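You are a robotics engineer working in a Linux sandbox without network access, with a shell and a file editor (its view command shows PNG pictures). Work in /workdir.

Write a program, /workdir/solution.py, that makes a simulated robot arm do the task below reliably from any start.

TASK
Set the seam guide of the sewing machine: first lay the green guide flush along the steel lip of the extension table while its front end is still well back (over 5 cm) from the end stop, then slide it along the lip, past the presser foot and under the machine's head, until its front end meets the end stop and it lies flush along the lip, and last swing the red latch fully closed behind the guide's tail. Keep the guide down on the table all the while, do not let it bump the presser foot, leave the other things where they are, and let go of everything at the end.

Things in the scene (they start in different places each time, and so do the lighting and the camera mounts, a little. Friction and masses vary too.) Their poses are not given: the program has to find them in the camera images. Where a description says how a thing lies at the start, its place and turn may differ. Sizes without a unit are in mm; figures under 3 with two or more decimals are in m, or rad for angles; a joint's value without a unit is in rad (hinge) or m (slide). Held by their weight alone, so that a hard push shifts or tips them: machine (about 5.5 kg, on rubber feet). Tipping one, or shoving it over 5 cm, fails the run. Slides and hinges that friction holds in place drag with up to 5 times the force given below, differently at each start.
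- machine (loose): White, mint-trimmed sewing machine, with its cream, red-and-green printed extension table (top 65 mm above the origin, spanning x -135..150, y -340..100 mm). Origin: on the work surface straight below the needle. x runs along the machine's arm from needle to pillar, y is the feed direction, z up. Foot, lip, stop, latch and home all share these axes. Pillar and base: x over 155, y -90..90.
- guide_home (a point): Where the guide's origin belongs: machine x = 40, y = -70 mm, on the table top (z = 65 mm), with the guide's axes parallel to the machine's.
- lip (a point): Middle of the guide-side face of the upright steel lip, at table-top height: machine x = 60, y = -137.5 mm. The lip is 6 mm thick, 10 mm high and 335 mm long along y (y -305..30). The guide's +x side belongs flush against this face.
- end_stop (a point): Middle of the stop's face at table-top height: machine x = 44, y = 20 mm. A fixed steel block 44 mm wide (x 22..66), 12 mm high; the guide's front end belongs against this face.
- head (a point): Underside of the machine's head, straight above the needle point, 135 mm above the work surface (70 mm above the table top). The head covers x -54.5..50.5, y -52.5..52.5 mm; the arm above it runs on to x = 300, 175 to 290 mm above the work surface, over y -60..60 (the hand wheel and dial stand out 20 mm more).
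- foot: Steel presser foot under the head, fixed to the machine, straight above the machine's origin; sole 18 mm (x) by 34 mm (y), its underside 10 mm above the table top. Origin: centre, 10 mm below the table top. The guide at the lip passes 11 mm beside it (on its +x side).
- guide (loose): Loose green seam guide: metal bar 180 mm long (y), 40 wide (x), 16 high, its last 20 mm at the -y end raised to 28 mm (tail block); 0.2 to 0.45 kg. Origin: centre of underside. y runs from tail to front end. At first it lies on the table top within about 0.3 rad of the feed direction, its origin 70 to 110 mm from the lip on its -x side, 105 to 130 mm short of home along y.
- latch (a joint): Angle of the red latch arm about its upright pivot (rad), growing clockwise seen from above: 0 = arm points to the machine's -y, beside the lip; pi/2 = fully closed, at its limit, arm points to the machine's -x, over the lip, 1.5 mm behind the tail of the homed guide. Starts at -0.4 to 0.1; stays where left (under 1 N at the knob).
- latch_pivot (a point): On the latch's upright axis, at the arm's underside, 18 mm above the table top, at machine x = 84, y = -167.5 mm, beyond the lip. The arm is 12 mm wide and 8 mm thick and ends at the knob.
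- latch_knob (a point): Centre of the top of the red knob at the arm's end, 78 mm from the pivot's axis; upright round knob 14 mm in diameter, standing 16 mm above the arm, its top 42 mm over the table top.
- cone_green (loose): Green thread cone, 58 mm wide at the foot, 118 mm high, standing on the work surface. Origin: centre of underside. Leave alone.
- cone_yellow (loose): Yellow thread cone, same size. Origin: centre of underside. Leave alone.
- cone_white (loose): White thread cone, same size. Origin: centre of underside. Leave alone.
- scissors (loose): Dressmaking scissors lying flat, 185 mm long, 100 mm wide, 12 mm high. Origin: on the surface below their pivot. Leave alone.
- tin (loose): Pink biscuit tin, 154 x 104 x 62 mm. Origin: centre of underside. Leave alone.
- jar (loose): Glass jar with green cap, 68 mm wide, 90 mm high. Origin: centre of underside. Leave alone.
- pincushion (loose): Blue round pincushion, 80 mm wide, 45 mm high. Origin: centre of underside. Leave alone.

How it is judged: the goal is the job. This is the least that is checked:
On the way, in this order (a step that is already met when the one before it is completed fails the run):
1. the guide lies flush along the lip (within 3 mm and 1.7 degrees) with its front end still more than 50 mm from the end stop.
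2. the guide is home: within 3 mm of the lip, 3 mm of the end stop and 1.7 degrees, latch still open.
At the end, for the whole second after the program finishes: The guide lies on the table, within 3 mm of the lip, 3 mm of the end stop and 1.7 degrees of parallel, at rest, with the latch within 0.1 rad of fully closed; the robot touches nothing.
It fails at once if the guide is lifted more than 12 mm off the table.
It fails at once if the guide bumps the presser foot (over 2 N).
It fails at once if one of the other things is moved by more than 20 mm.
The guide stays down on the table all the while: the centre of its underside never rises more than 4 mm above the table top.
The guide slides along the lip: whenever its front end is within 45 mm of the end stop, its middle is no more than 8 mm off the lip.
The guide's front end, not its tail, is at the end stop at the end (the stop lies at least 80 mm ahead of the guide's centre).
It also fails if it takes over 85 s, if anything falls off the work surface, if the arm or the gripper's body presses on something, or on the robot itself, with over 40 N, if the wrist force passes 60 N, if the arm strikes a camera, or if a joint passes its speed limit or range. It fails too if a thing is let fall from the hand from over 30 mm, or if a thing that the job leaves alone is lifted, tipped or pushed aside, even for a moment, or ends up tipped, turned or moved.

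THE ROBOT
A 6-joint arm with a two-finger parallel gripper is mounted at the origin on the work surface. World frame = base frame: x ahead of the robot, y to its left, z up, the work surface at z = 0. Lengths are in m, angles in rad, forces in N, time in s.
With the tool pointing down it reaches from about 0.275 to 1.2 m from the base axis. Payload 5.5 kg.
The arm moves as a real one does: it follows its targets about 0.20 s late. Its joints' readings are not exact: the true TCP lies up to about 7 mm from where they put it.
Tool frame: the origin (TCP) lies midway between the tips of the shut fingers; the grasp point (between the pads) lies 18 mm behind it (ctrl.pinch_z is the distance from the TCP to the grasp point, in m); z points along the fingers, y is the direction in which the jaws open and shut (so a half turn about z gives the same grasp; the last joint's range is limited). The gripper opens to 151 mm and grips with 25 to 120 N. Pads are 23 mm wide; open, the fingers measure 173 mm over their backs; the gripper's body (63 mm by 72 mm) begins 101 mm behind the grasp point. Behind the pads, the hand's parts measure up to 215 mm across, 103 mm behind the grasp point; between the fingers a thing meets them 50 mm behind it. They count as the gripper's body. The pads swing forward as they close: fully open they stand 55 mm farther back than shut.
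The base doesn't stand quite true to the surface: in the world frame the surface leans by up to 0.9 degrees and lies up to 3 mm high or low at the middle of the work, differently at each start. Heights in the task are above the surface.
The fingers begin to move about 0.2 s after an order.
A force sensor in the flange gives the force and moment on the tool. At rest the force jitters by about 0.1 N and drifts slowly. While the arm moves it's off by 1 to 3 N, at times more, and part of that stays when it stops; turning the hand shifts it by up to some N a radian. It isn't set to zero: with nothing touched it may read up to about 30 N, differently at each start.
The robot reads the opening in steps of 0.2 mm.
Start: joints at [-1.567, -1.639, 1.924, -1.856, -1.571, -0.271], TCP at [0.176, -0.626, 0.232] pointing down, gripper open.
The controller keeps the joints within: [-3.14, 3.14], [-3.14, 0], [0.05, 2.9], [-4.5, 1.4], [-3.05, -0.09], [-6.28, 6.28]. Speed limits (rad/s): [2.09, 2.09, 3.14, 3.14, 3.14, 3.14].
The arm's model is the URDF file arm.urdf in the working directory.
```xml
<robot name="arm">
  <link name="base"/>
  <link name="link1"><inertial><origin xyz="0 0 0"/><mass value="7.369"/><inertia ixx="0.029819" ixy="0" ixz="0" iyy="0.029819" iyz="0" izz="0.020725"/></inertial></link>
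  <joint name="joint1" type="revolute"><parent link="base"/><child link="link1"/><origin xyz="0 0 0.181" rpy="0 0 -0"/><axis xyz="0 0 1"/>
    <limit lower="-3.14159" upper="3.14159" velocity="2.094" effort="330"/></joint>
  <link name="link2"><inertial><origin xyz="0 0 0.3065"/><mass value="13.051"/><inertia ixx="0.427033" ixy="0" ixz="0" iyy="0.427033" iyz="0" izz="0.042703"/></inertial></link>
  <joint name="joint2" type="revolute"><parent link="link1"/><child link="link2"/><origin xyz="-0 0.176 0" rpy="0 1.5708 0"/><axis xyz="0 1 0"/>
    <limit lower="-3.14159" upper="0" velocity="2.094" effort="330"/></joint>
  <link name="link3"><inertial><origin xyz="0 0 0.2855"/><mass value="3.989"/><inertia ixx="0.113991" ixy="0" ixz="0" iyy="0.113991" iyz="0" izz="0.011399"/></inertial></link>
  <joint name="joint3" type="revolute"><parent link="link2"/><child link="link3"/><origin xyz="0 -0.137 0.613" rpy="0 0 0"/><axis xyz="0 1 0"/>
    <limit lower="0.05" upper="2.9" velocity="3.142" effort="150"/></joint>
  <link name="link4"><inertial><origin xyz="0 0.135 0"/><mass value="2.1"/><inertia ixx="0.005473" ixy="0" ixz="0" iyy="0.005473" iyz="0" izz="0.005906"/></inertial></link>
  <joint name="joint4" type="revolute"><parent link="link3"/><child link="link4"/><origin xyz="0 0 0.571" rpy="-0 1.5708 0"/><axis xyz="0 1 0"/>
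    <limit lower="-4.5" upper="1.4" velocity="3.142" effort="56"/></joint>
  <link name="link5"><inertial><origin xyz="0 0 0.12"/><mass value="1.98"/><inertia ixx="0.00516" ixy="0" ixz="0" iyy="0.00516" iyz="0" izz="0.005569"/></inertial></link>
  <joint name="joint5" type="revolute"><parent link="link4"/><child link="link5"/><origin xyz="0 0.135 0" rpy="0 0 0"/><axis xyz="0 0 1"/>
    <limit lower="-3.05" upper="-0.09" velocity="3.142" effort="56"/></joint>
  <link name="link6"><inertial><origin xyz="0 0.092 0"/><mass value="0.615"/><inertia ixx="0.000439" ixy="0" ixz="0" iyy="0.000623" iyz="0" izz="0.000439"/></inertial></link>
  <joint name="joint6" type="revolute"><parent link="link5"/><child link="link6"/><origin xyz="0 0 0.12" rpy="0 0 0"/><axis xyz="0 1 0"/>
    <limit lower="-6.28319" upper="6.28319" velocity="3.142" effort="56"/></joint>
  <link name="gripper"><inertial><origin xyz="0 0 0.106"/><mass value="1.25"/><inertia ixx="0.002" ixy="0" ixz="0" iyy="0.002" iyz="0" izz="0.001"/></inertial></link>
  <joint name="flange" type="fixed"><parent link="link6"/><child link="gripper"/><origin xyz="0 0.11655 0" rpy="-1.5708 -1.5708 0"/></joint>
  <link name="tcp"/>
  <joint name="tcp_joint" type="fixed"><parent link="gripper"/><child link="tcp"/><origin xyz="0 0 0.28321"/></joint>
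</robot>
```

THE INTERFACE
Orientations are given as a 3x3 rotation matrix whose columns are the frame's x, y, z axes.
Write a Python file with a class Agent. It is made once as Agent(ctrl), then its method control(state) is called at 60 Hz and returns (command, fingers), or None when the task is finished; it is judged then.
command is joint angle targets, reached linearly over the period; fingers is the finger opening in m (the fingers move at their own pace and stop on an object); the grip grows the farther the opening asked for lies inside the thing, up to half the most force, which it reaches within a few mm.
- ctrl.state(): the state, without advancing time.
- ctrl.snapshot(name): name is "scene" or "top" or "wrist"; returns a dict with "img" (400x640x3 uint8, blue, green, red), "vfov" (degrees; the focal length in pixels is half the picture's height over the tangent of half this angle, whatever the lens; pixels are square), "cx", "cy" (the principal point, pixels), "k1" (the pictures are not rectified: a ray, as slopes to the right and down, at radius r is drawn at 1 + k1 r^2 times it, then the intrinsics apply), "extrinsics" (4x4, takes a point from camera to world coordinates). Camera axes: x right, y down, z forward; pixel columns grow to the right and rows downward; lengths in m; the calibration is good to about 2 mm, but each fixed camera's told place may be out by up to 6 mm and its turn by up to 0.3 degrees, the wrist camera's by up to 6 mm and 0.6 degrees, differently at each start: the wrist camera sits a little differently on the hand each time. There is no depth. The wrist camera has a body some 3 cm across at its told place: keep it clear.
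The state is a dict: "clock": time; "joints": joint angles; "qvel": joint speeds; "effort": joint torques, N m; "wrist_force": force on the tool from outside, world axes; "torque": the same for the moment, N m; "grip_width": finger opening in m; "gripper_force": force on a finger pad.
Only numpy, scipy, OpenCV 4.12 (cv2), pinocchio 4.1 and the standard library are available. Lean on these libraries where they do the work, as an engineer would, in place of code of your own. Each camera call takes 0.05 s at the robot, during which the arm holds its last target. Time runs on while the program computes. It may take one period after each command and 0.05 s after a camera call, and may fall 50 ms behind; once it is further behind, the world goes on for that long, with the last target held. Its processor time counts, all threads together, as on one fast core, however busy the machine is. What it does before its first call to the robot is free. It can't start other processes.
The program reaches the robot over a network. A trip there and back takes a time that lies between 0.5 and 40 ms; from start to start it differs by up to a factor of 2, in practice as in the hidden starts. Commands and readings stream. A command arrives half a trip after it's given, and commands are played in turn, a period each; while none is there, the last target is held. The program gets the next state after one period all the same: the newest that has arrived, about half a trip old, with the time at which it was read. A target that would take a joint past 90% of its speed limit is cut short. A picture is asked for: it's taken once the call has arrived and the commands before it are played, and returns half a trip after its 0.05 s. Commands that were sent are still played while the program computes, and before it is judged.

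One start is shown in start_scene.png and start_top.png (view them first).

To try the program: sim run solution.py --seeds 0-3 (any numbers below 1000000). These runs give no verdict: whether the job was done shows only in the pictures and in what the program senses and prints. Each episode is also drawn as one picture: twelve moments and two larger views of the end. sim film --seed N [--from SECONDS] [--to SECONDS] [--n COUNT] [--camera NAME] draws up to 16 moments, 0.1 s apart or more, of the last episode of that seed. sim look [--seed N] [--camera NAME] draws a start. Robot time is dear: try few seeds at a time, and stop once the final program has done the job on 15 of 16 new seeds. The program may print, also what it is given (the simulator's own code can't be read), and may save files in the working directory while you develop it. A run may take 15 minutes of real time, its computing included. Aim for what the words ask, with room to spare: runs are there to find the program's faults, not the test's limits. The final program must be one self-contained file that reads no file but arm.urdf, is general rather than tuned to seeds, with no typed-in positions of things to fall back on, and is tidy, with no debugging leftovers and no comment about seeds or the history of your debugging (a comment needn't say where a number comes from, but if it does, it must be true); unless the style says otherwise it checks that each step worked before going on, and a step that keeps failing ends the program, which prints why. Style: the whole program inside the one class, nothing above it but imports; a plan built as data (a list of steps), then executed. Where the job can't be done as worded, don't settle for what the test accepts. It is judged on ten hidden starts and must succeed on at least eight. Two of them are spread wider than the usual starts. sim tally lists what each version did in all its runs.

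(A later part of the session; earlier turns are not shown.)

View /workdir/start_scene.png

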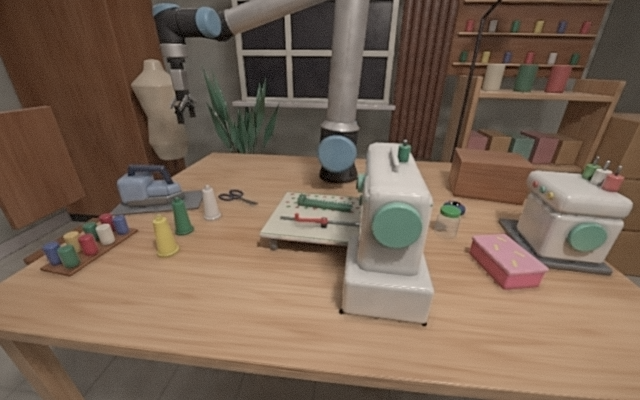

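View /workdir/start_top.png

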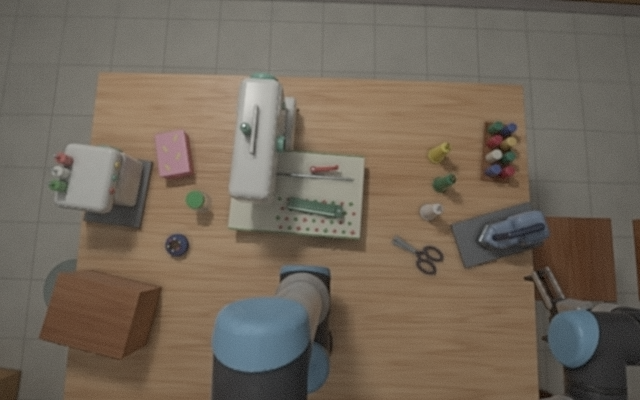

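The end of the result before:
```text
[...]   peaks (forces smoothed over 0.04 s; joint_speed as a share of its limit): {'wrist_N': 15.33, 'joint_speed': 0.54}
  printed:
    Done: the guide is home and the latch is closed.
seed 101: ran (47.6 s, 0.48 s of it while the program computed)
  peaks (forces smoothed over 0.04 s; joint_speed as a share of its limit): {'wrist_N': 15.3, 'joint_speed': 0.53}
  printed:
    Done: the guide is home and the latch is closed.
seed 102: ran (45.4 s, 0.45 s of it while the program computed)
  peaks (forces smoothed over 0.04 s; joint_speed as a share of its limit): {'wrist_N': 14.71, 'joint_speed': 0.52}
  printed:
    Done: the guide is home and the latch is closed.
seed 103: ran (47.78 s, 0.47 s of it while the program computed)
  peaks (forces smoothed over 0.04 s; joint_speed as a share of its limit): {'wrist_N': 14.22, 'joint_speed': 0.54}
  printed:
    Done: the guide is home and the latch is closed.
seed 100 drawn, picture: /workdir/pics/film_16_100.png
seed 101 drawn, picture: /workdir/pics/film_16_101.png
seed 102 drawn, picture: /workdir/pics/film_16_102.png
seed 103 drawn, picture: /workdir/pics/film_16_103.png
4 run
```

```bash
cd /workdir; sim film --seed 101 --from 26 --to 33 --n 12 --camera wrist; python3 -c "
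import cv2,numpy as np
cv2.imwrite('m.png',np.vstack([np.hstack([cv2.imread(f'pics/film_16_{s}.png')[675:] for s in (a,a+1)]) for a in (100,102)]))"; ls -t pics | head -1
```

View /workdir/m.png

View /workdir/pics/part_101_0.png

```text
picture: /workdir/pics/part_1_101.png
part_1_101.png
```

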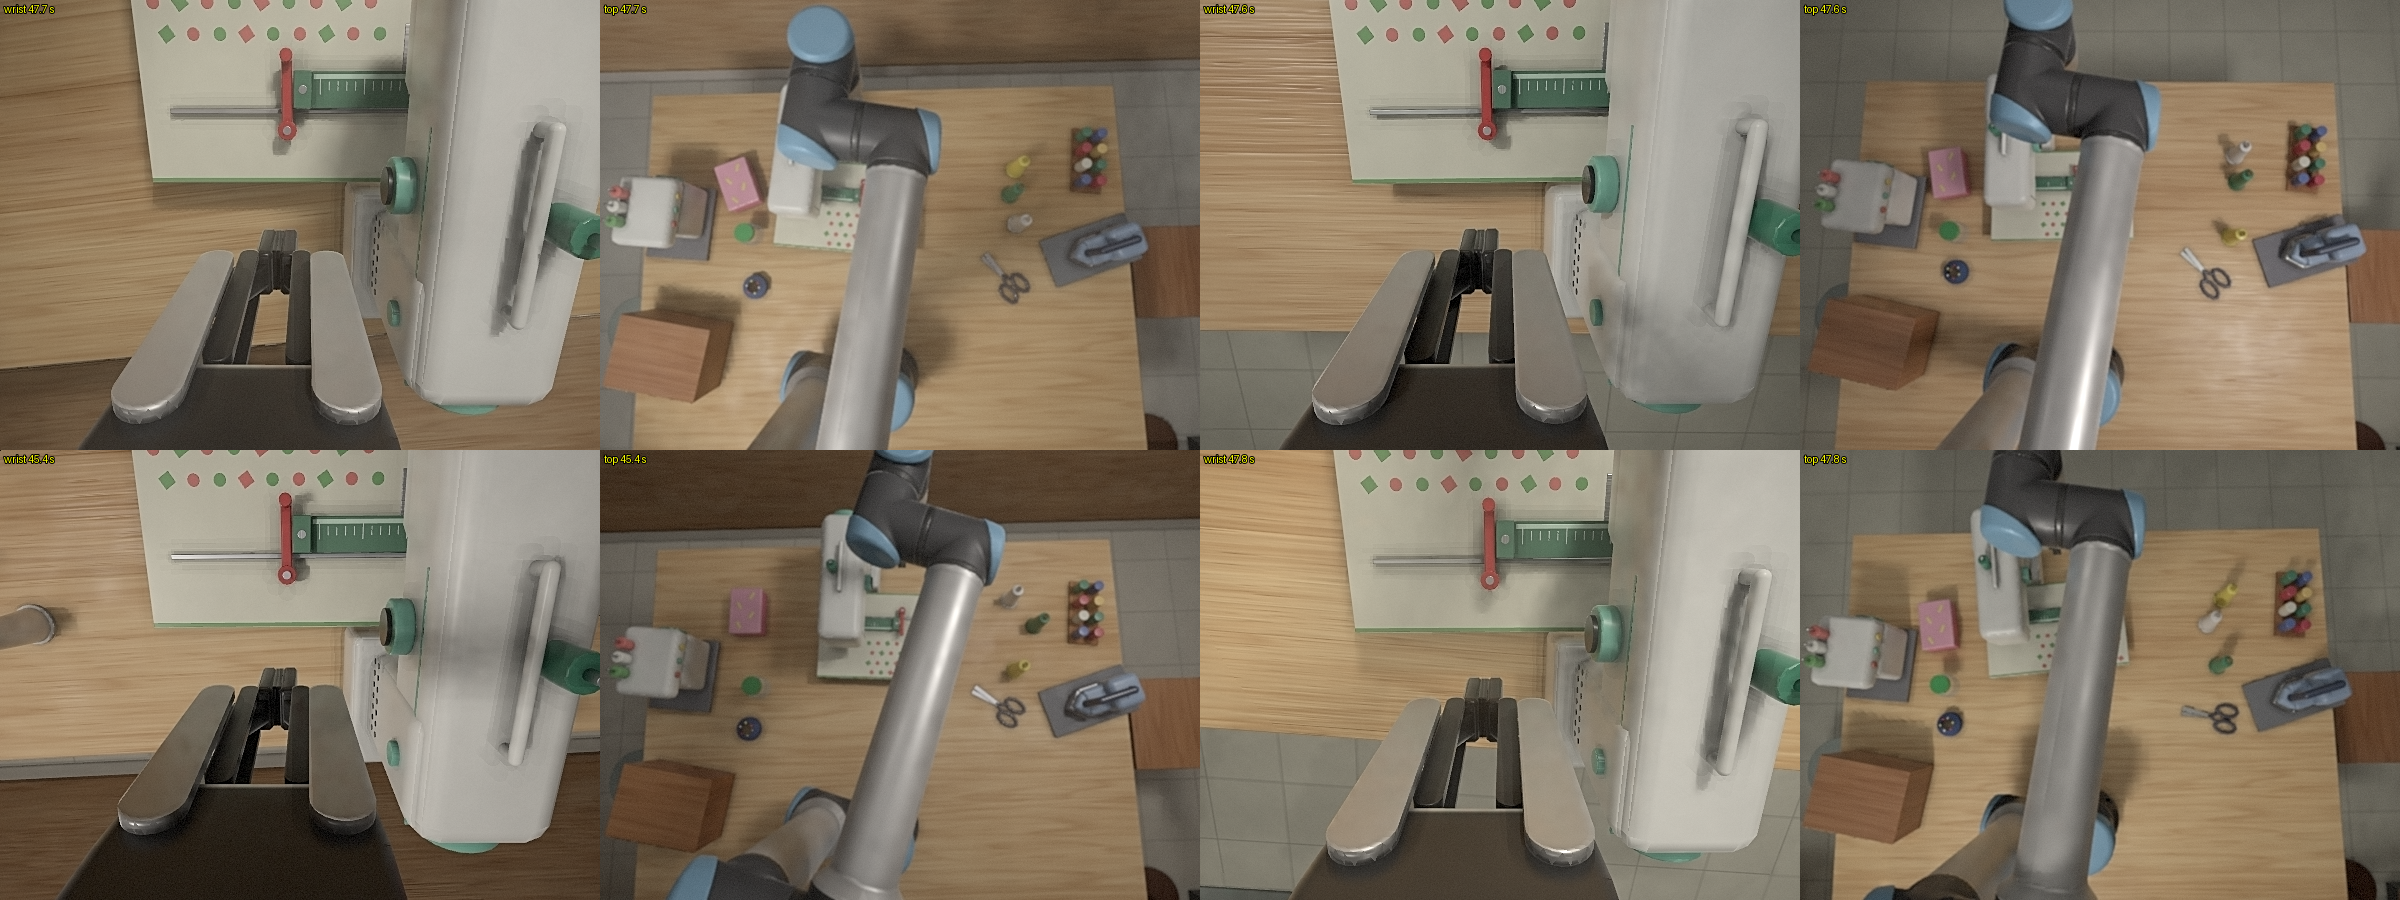

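```text
The path /workdir/pics/part_101_0.png does not exist. Please provide a valid path.
```

View /workdir/pics/part_1_101.png

```bash
cd /workdir; sim run solution.py --seeds 104-109
```

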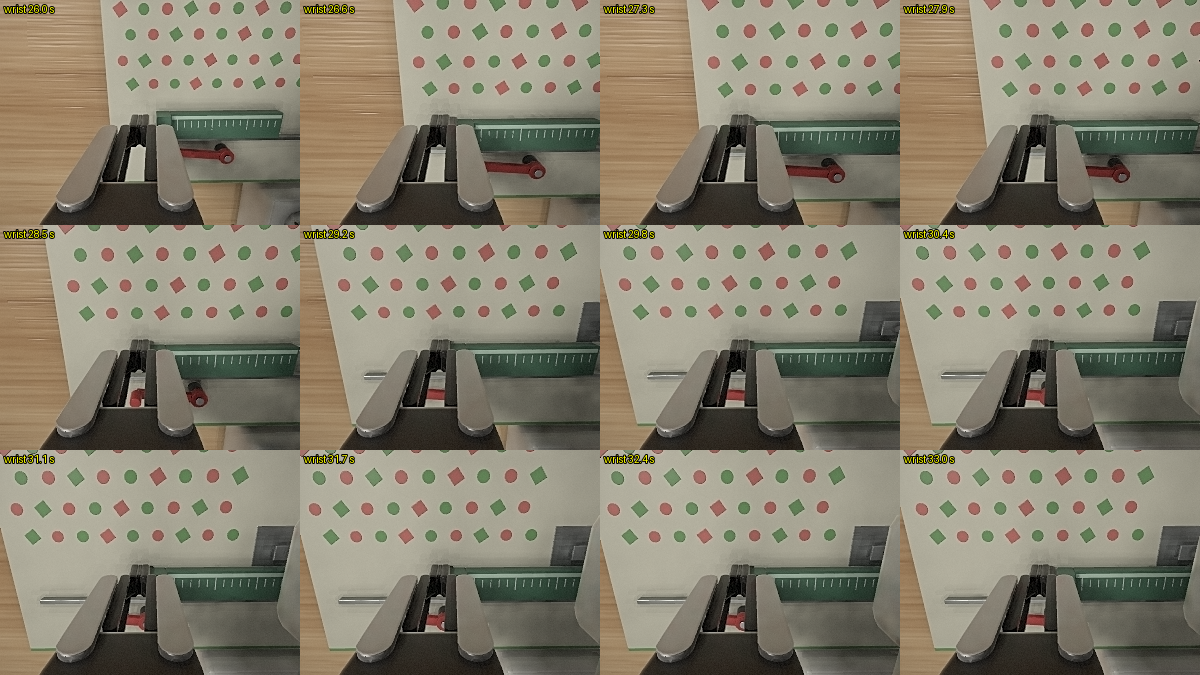

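```text
seed 104: ran (47.29 s, 0.46 s of it while the program computed)
  peaks (forces smoothed over 0.04 s; joint_speed as a share of its limit): {'wrist_N': 18.41, 'joint_speed': 0.54}
  printed:
    Done: the guide is home and the latch is closed.
seed 105: ran (48.42 s, 0.45 s of it while the program computed)
  peaks (forces smoothed over 0.04 s; joint_speed as a share of its limit): {'wrist_N': 16.51, 'joint_speed': 0.53}
  printed:
    Done: the guide is home and the latch is closed.
seed 106: ran (47.73 s, 0.45 s of it while the program computed)
  peaks (forces smoothed over 0.04 s; joint_speed as a share of its limit): {'wrist_N': 15.39, 'joint_speed': 0.54}
  printed:
    Done: the guide is home and the latch is closed.
seed 107: ran (48.98 s, 0.47 s of it while the program computed)
  peaks (forces smoothed over 0.04 s; joint_speed as a share of its limit): {'wrist_N': 14.38, 'joint_speed': 0.55}
  printed:
    Done: the guide is home and the latch is closed.
seed 108: ran (48.03 s, 0.47 s of it while the program computed)
  peaks (forces smoothed over 0.04 s; joint_speed as a share of its limit): {'wrist_N': 17.02, 'joint_speed': 0.54}
  printed:
    Done: the guide is home and the latch is closed.
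seed 109: ran (48.25 s, 0.42 s of it while the program computed)
  peaks (forces smoothed over 0.04 s; joint_speed as a share of its limit): {'wrist_N': 16.89, 'joint_speed': 0.54}
  printed:
    Done: the guide is home and the latch is closed.
seed 104 drawn, picture: /workdir/pics/film_22_104.png
seed 105 drawn, picture: /workdir/pics/film_22_105.png
seed 106 drawn, picture: /workdir/pics/film_22_106.png
seed 107 drawn, picture: /workdir/pics/film_22_107.png
seed 108 drawn, picture: /workdir/pics/film_22_108.png
seed 109 drawn, picture: /workdir/pics/film_22_109.png
6 run
```

```bash
cd /workdir; sim run solution.py --seeds 110-115; python3 -c "
import cv2,numpy as np,glob
a=[cv2.resize(cv2.imread(glob.glob(f'pics/film_*_{s}.png')[0])[675:875,130:430],None,fx=1.6,fy=1.6,interpolation=cv2.INTER_CUBIC) for s in range(104,116)]
cv2.imwrite('m.png',np.vstack([np.hstack(a[i:i+4]) for i in (0,4,8)]))
a=[cv2.imread(glob.glob(f'pics/film_*_{s}.png')[0]) for s in range(100,116)]
a=[np.hstack([x[:225,:300],x[450:675,900:]]) for x in a]
cv2.imwrite('m2.png',np.vstack([np.hstack(a[i:i+4]) for i in (0,4,8,12)]))"; sim tally
```

View /workdir/m.png

View /workdir/m2.png

```text
seed 110: ran (49.46 s, 0.46 s of it while the program computed)
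  peaks (forces smoothed over 0.04 s; joint_speed as a share of its limit): {'wrist_N': 18.47, 'joint_speed': 0.56}
  printed:
    Done: the guide is home and the latch is closed.
seed 111: ran (49.02 s, 0.46 s of it while the program computed)
  peaks (forces smoothed over 0.04 s; joint_speed as a share of its limit): {'wrist_N': 14.94, 'joint_speed': 0.55}
  printed:
    Done: the guide is home and the latch is closed.
seed 112: ran (48.73 s, 0.44 s of it while the program computed)
  peaks (forces smoothed over 0.04 s; joint_speed as a share of its limit): {'wrist_N': 15.03, 'joint_speed': 0.55}
  printed:
    Done: the guide is home and the latch is closed.
seed 113: ran (46.96 s, 0.44 s of it while the program computed)
  peaks (forces smoothed over 0.04 s; joint_speed as a share of its limit): {'wrist_N': 16.81, 'joint_speed': 0.55}
  printed:
    Done: the guide is home and the latch is closed.
seed 114: ran (46.32 s, 0.43 s of it while the program computed)
  peaks (forces smoothed over 0.04 s; joint_speed as a share of its limit): {'wrist_N': 17.88, 'joint_speed': 0.53}
  printed:
    Done: the guide is home and the latch is closed.
seed 115: ran (47.06 s, 0.44 s of it while the program computed)
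  peaks (forces smoothed over 0.04 s; joint_speed as a share of its limit): {'wrist_N': 15.1, 'joint_speed': 0.55}
  printed:
    Done: the guide is home and the latch is closed.
seed 110 drawn, picture: /workdir/pics/film_28_110.png
seed 111 drawn, picture: /workdir/pics/film_28_111.png
seed 112 drawn, picture: /workdir/pics/film_28_112.png
seed 113 drawn, picture: /workdir/pics/film_28_113.png
seed 114 drawn, picture: /workdir/pics/film_28_114.png
seed 115 drawn, picture: /workdir/pics/film_28_115.png
6 run
version 1, dev/probe0.py: 1 runs, on seeds 0; peak wrist force 0 N, highest fall 0 mm, largest shift of a thing to be left alone 0 mm
version 2, dev/probe1.py: 1 runs, on seeds 0; peak wrist force 1 N, highest fall 0 mm, largest shift of a thing to be left alone 0 mm
version 3, dev/logged.py: 1 runs, on seeds 0; peak wrist force 21 N, highest fall 0 mm, largest shift of a thing to be left alone 0 mm
version 4, dev/logged.py: 3 runs, on seeds 1-3; peak wrist force 18 N, highest fall 0 mm, largest shift of a thing to be left alone 0 mm
version 5, dev/logged.py: 4 runs, on seeds 3-6; peak wrist force 16 N, highest fall 0 mm, largest shift of a thing to be left alone 0 mm
version 6, dev/forced.py: 1 runs, on seeds 7; peak wrist force 17 N, highest fall 0 mm, largest shift of a thing to be left alone 0 mm
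version 7, dev/forced.py: 1 runs, on seeds 8; peak wrist force 16 N, highest fall 0 mm, largest shift of a thing to be left alone 0 mm
version 8, solution.py as it stands: 16 runs, on seeds 100-115; peak wrist force 18 N, highest fall 0 mm, largest shift of a thing to be left alone 0 mm
```

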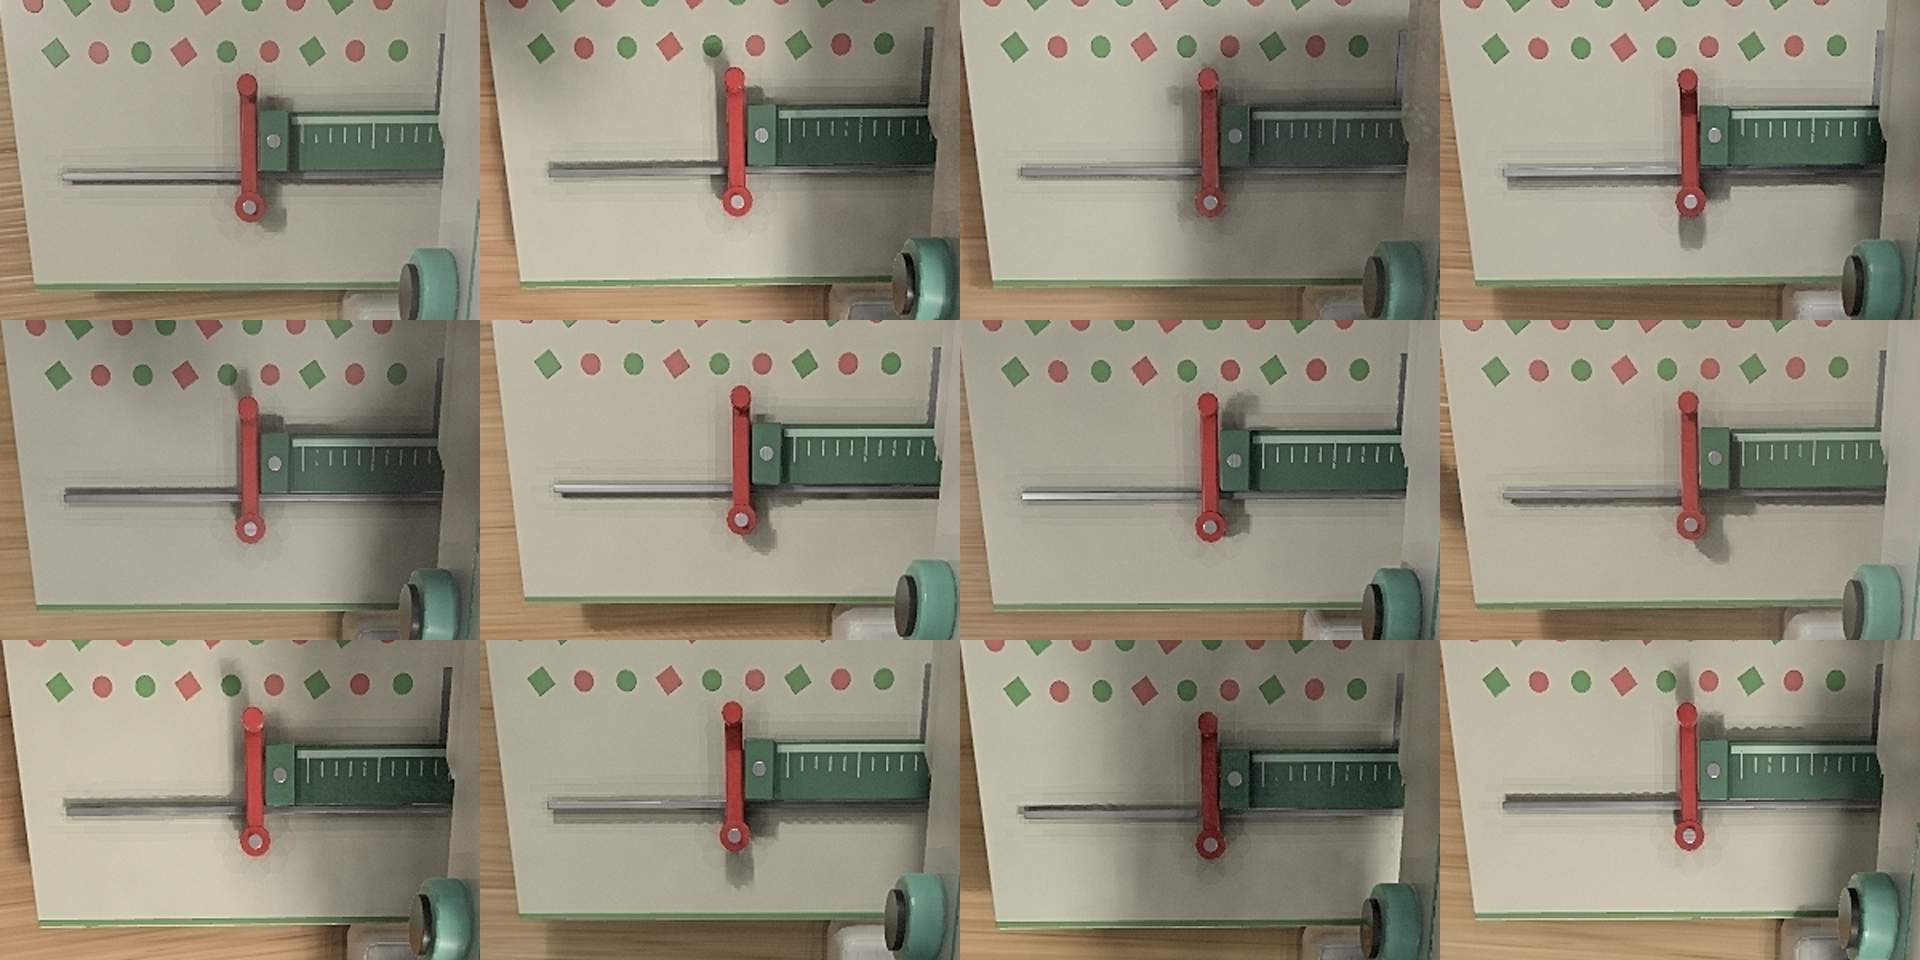

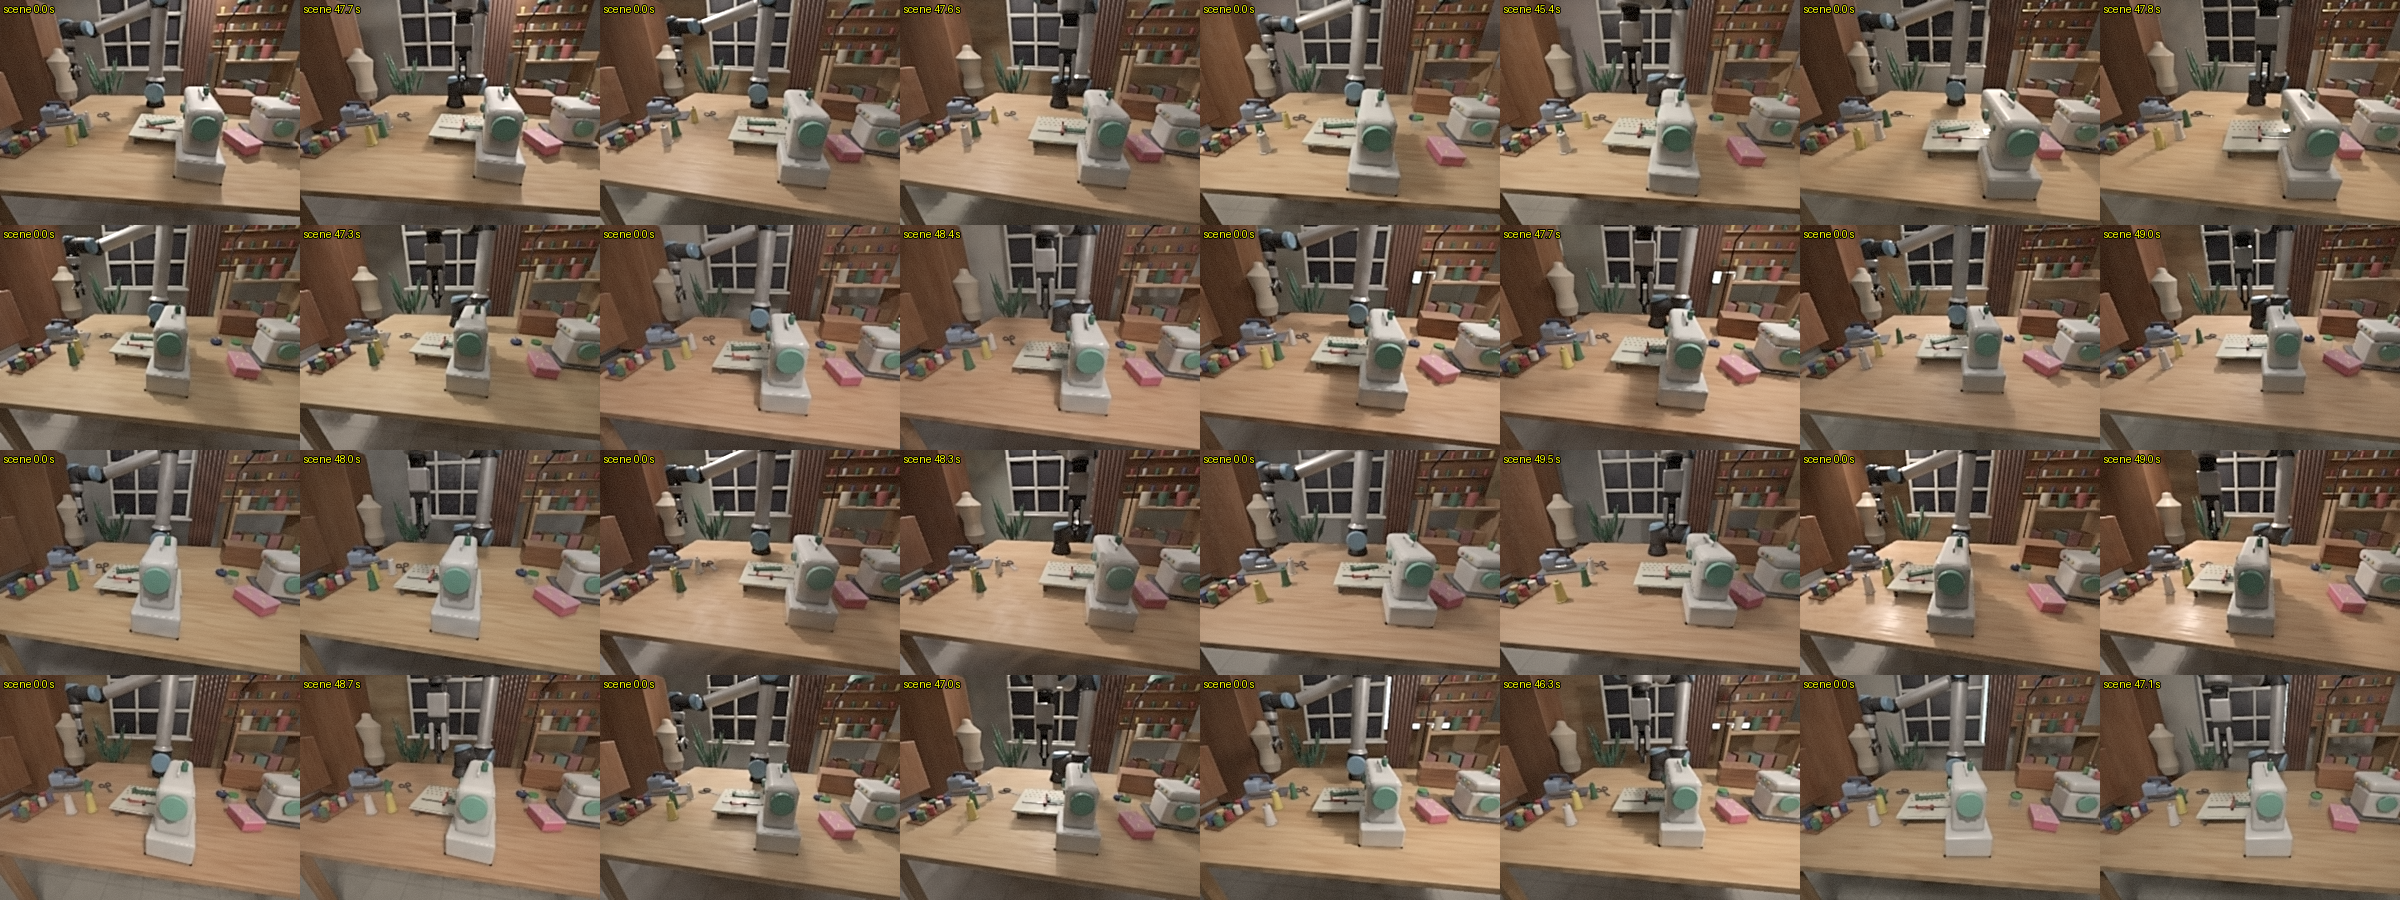

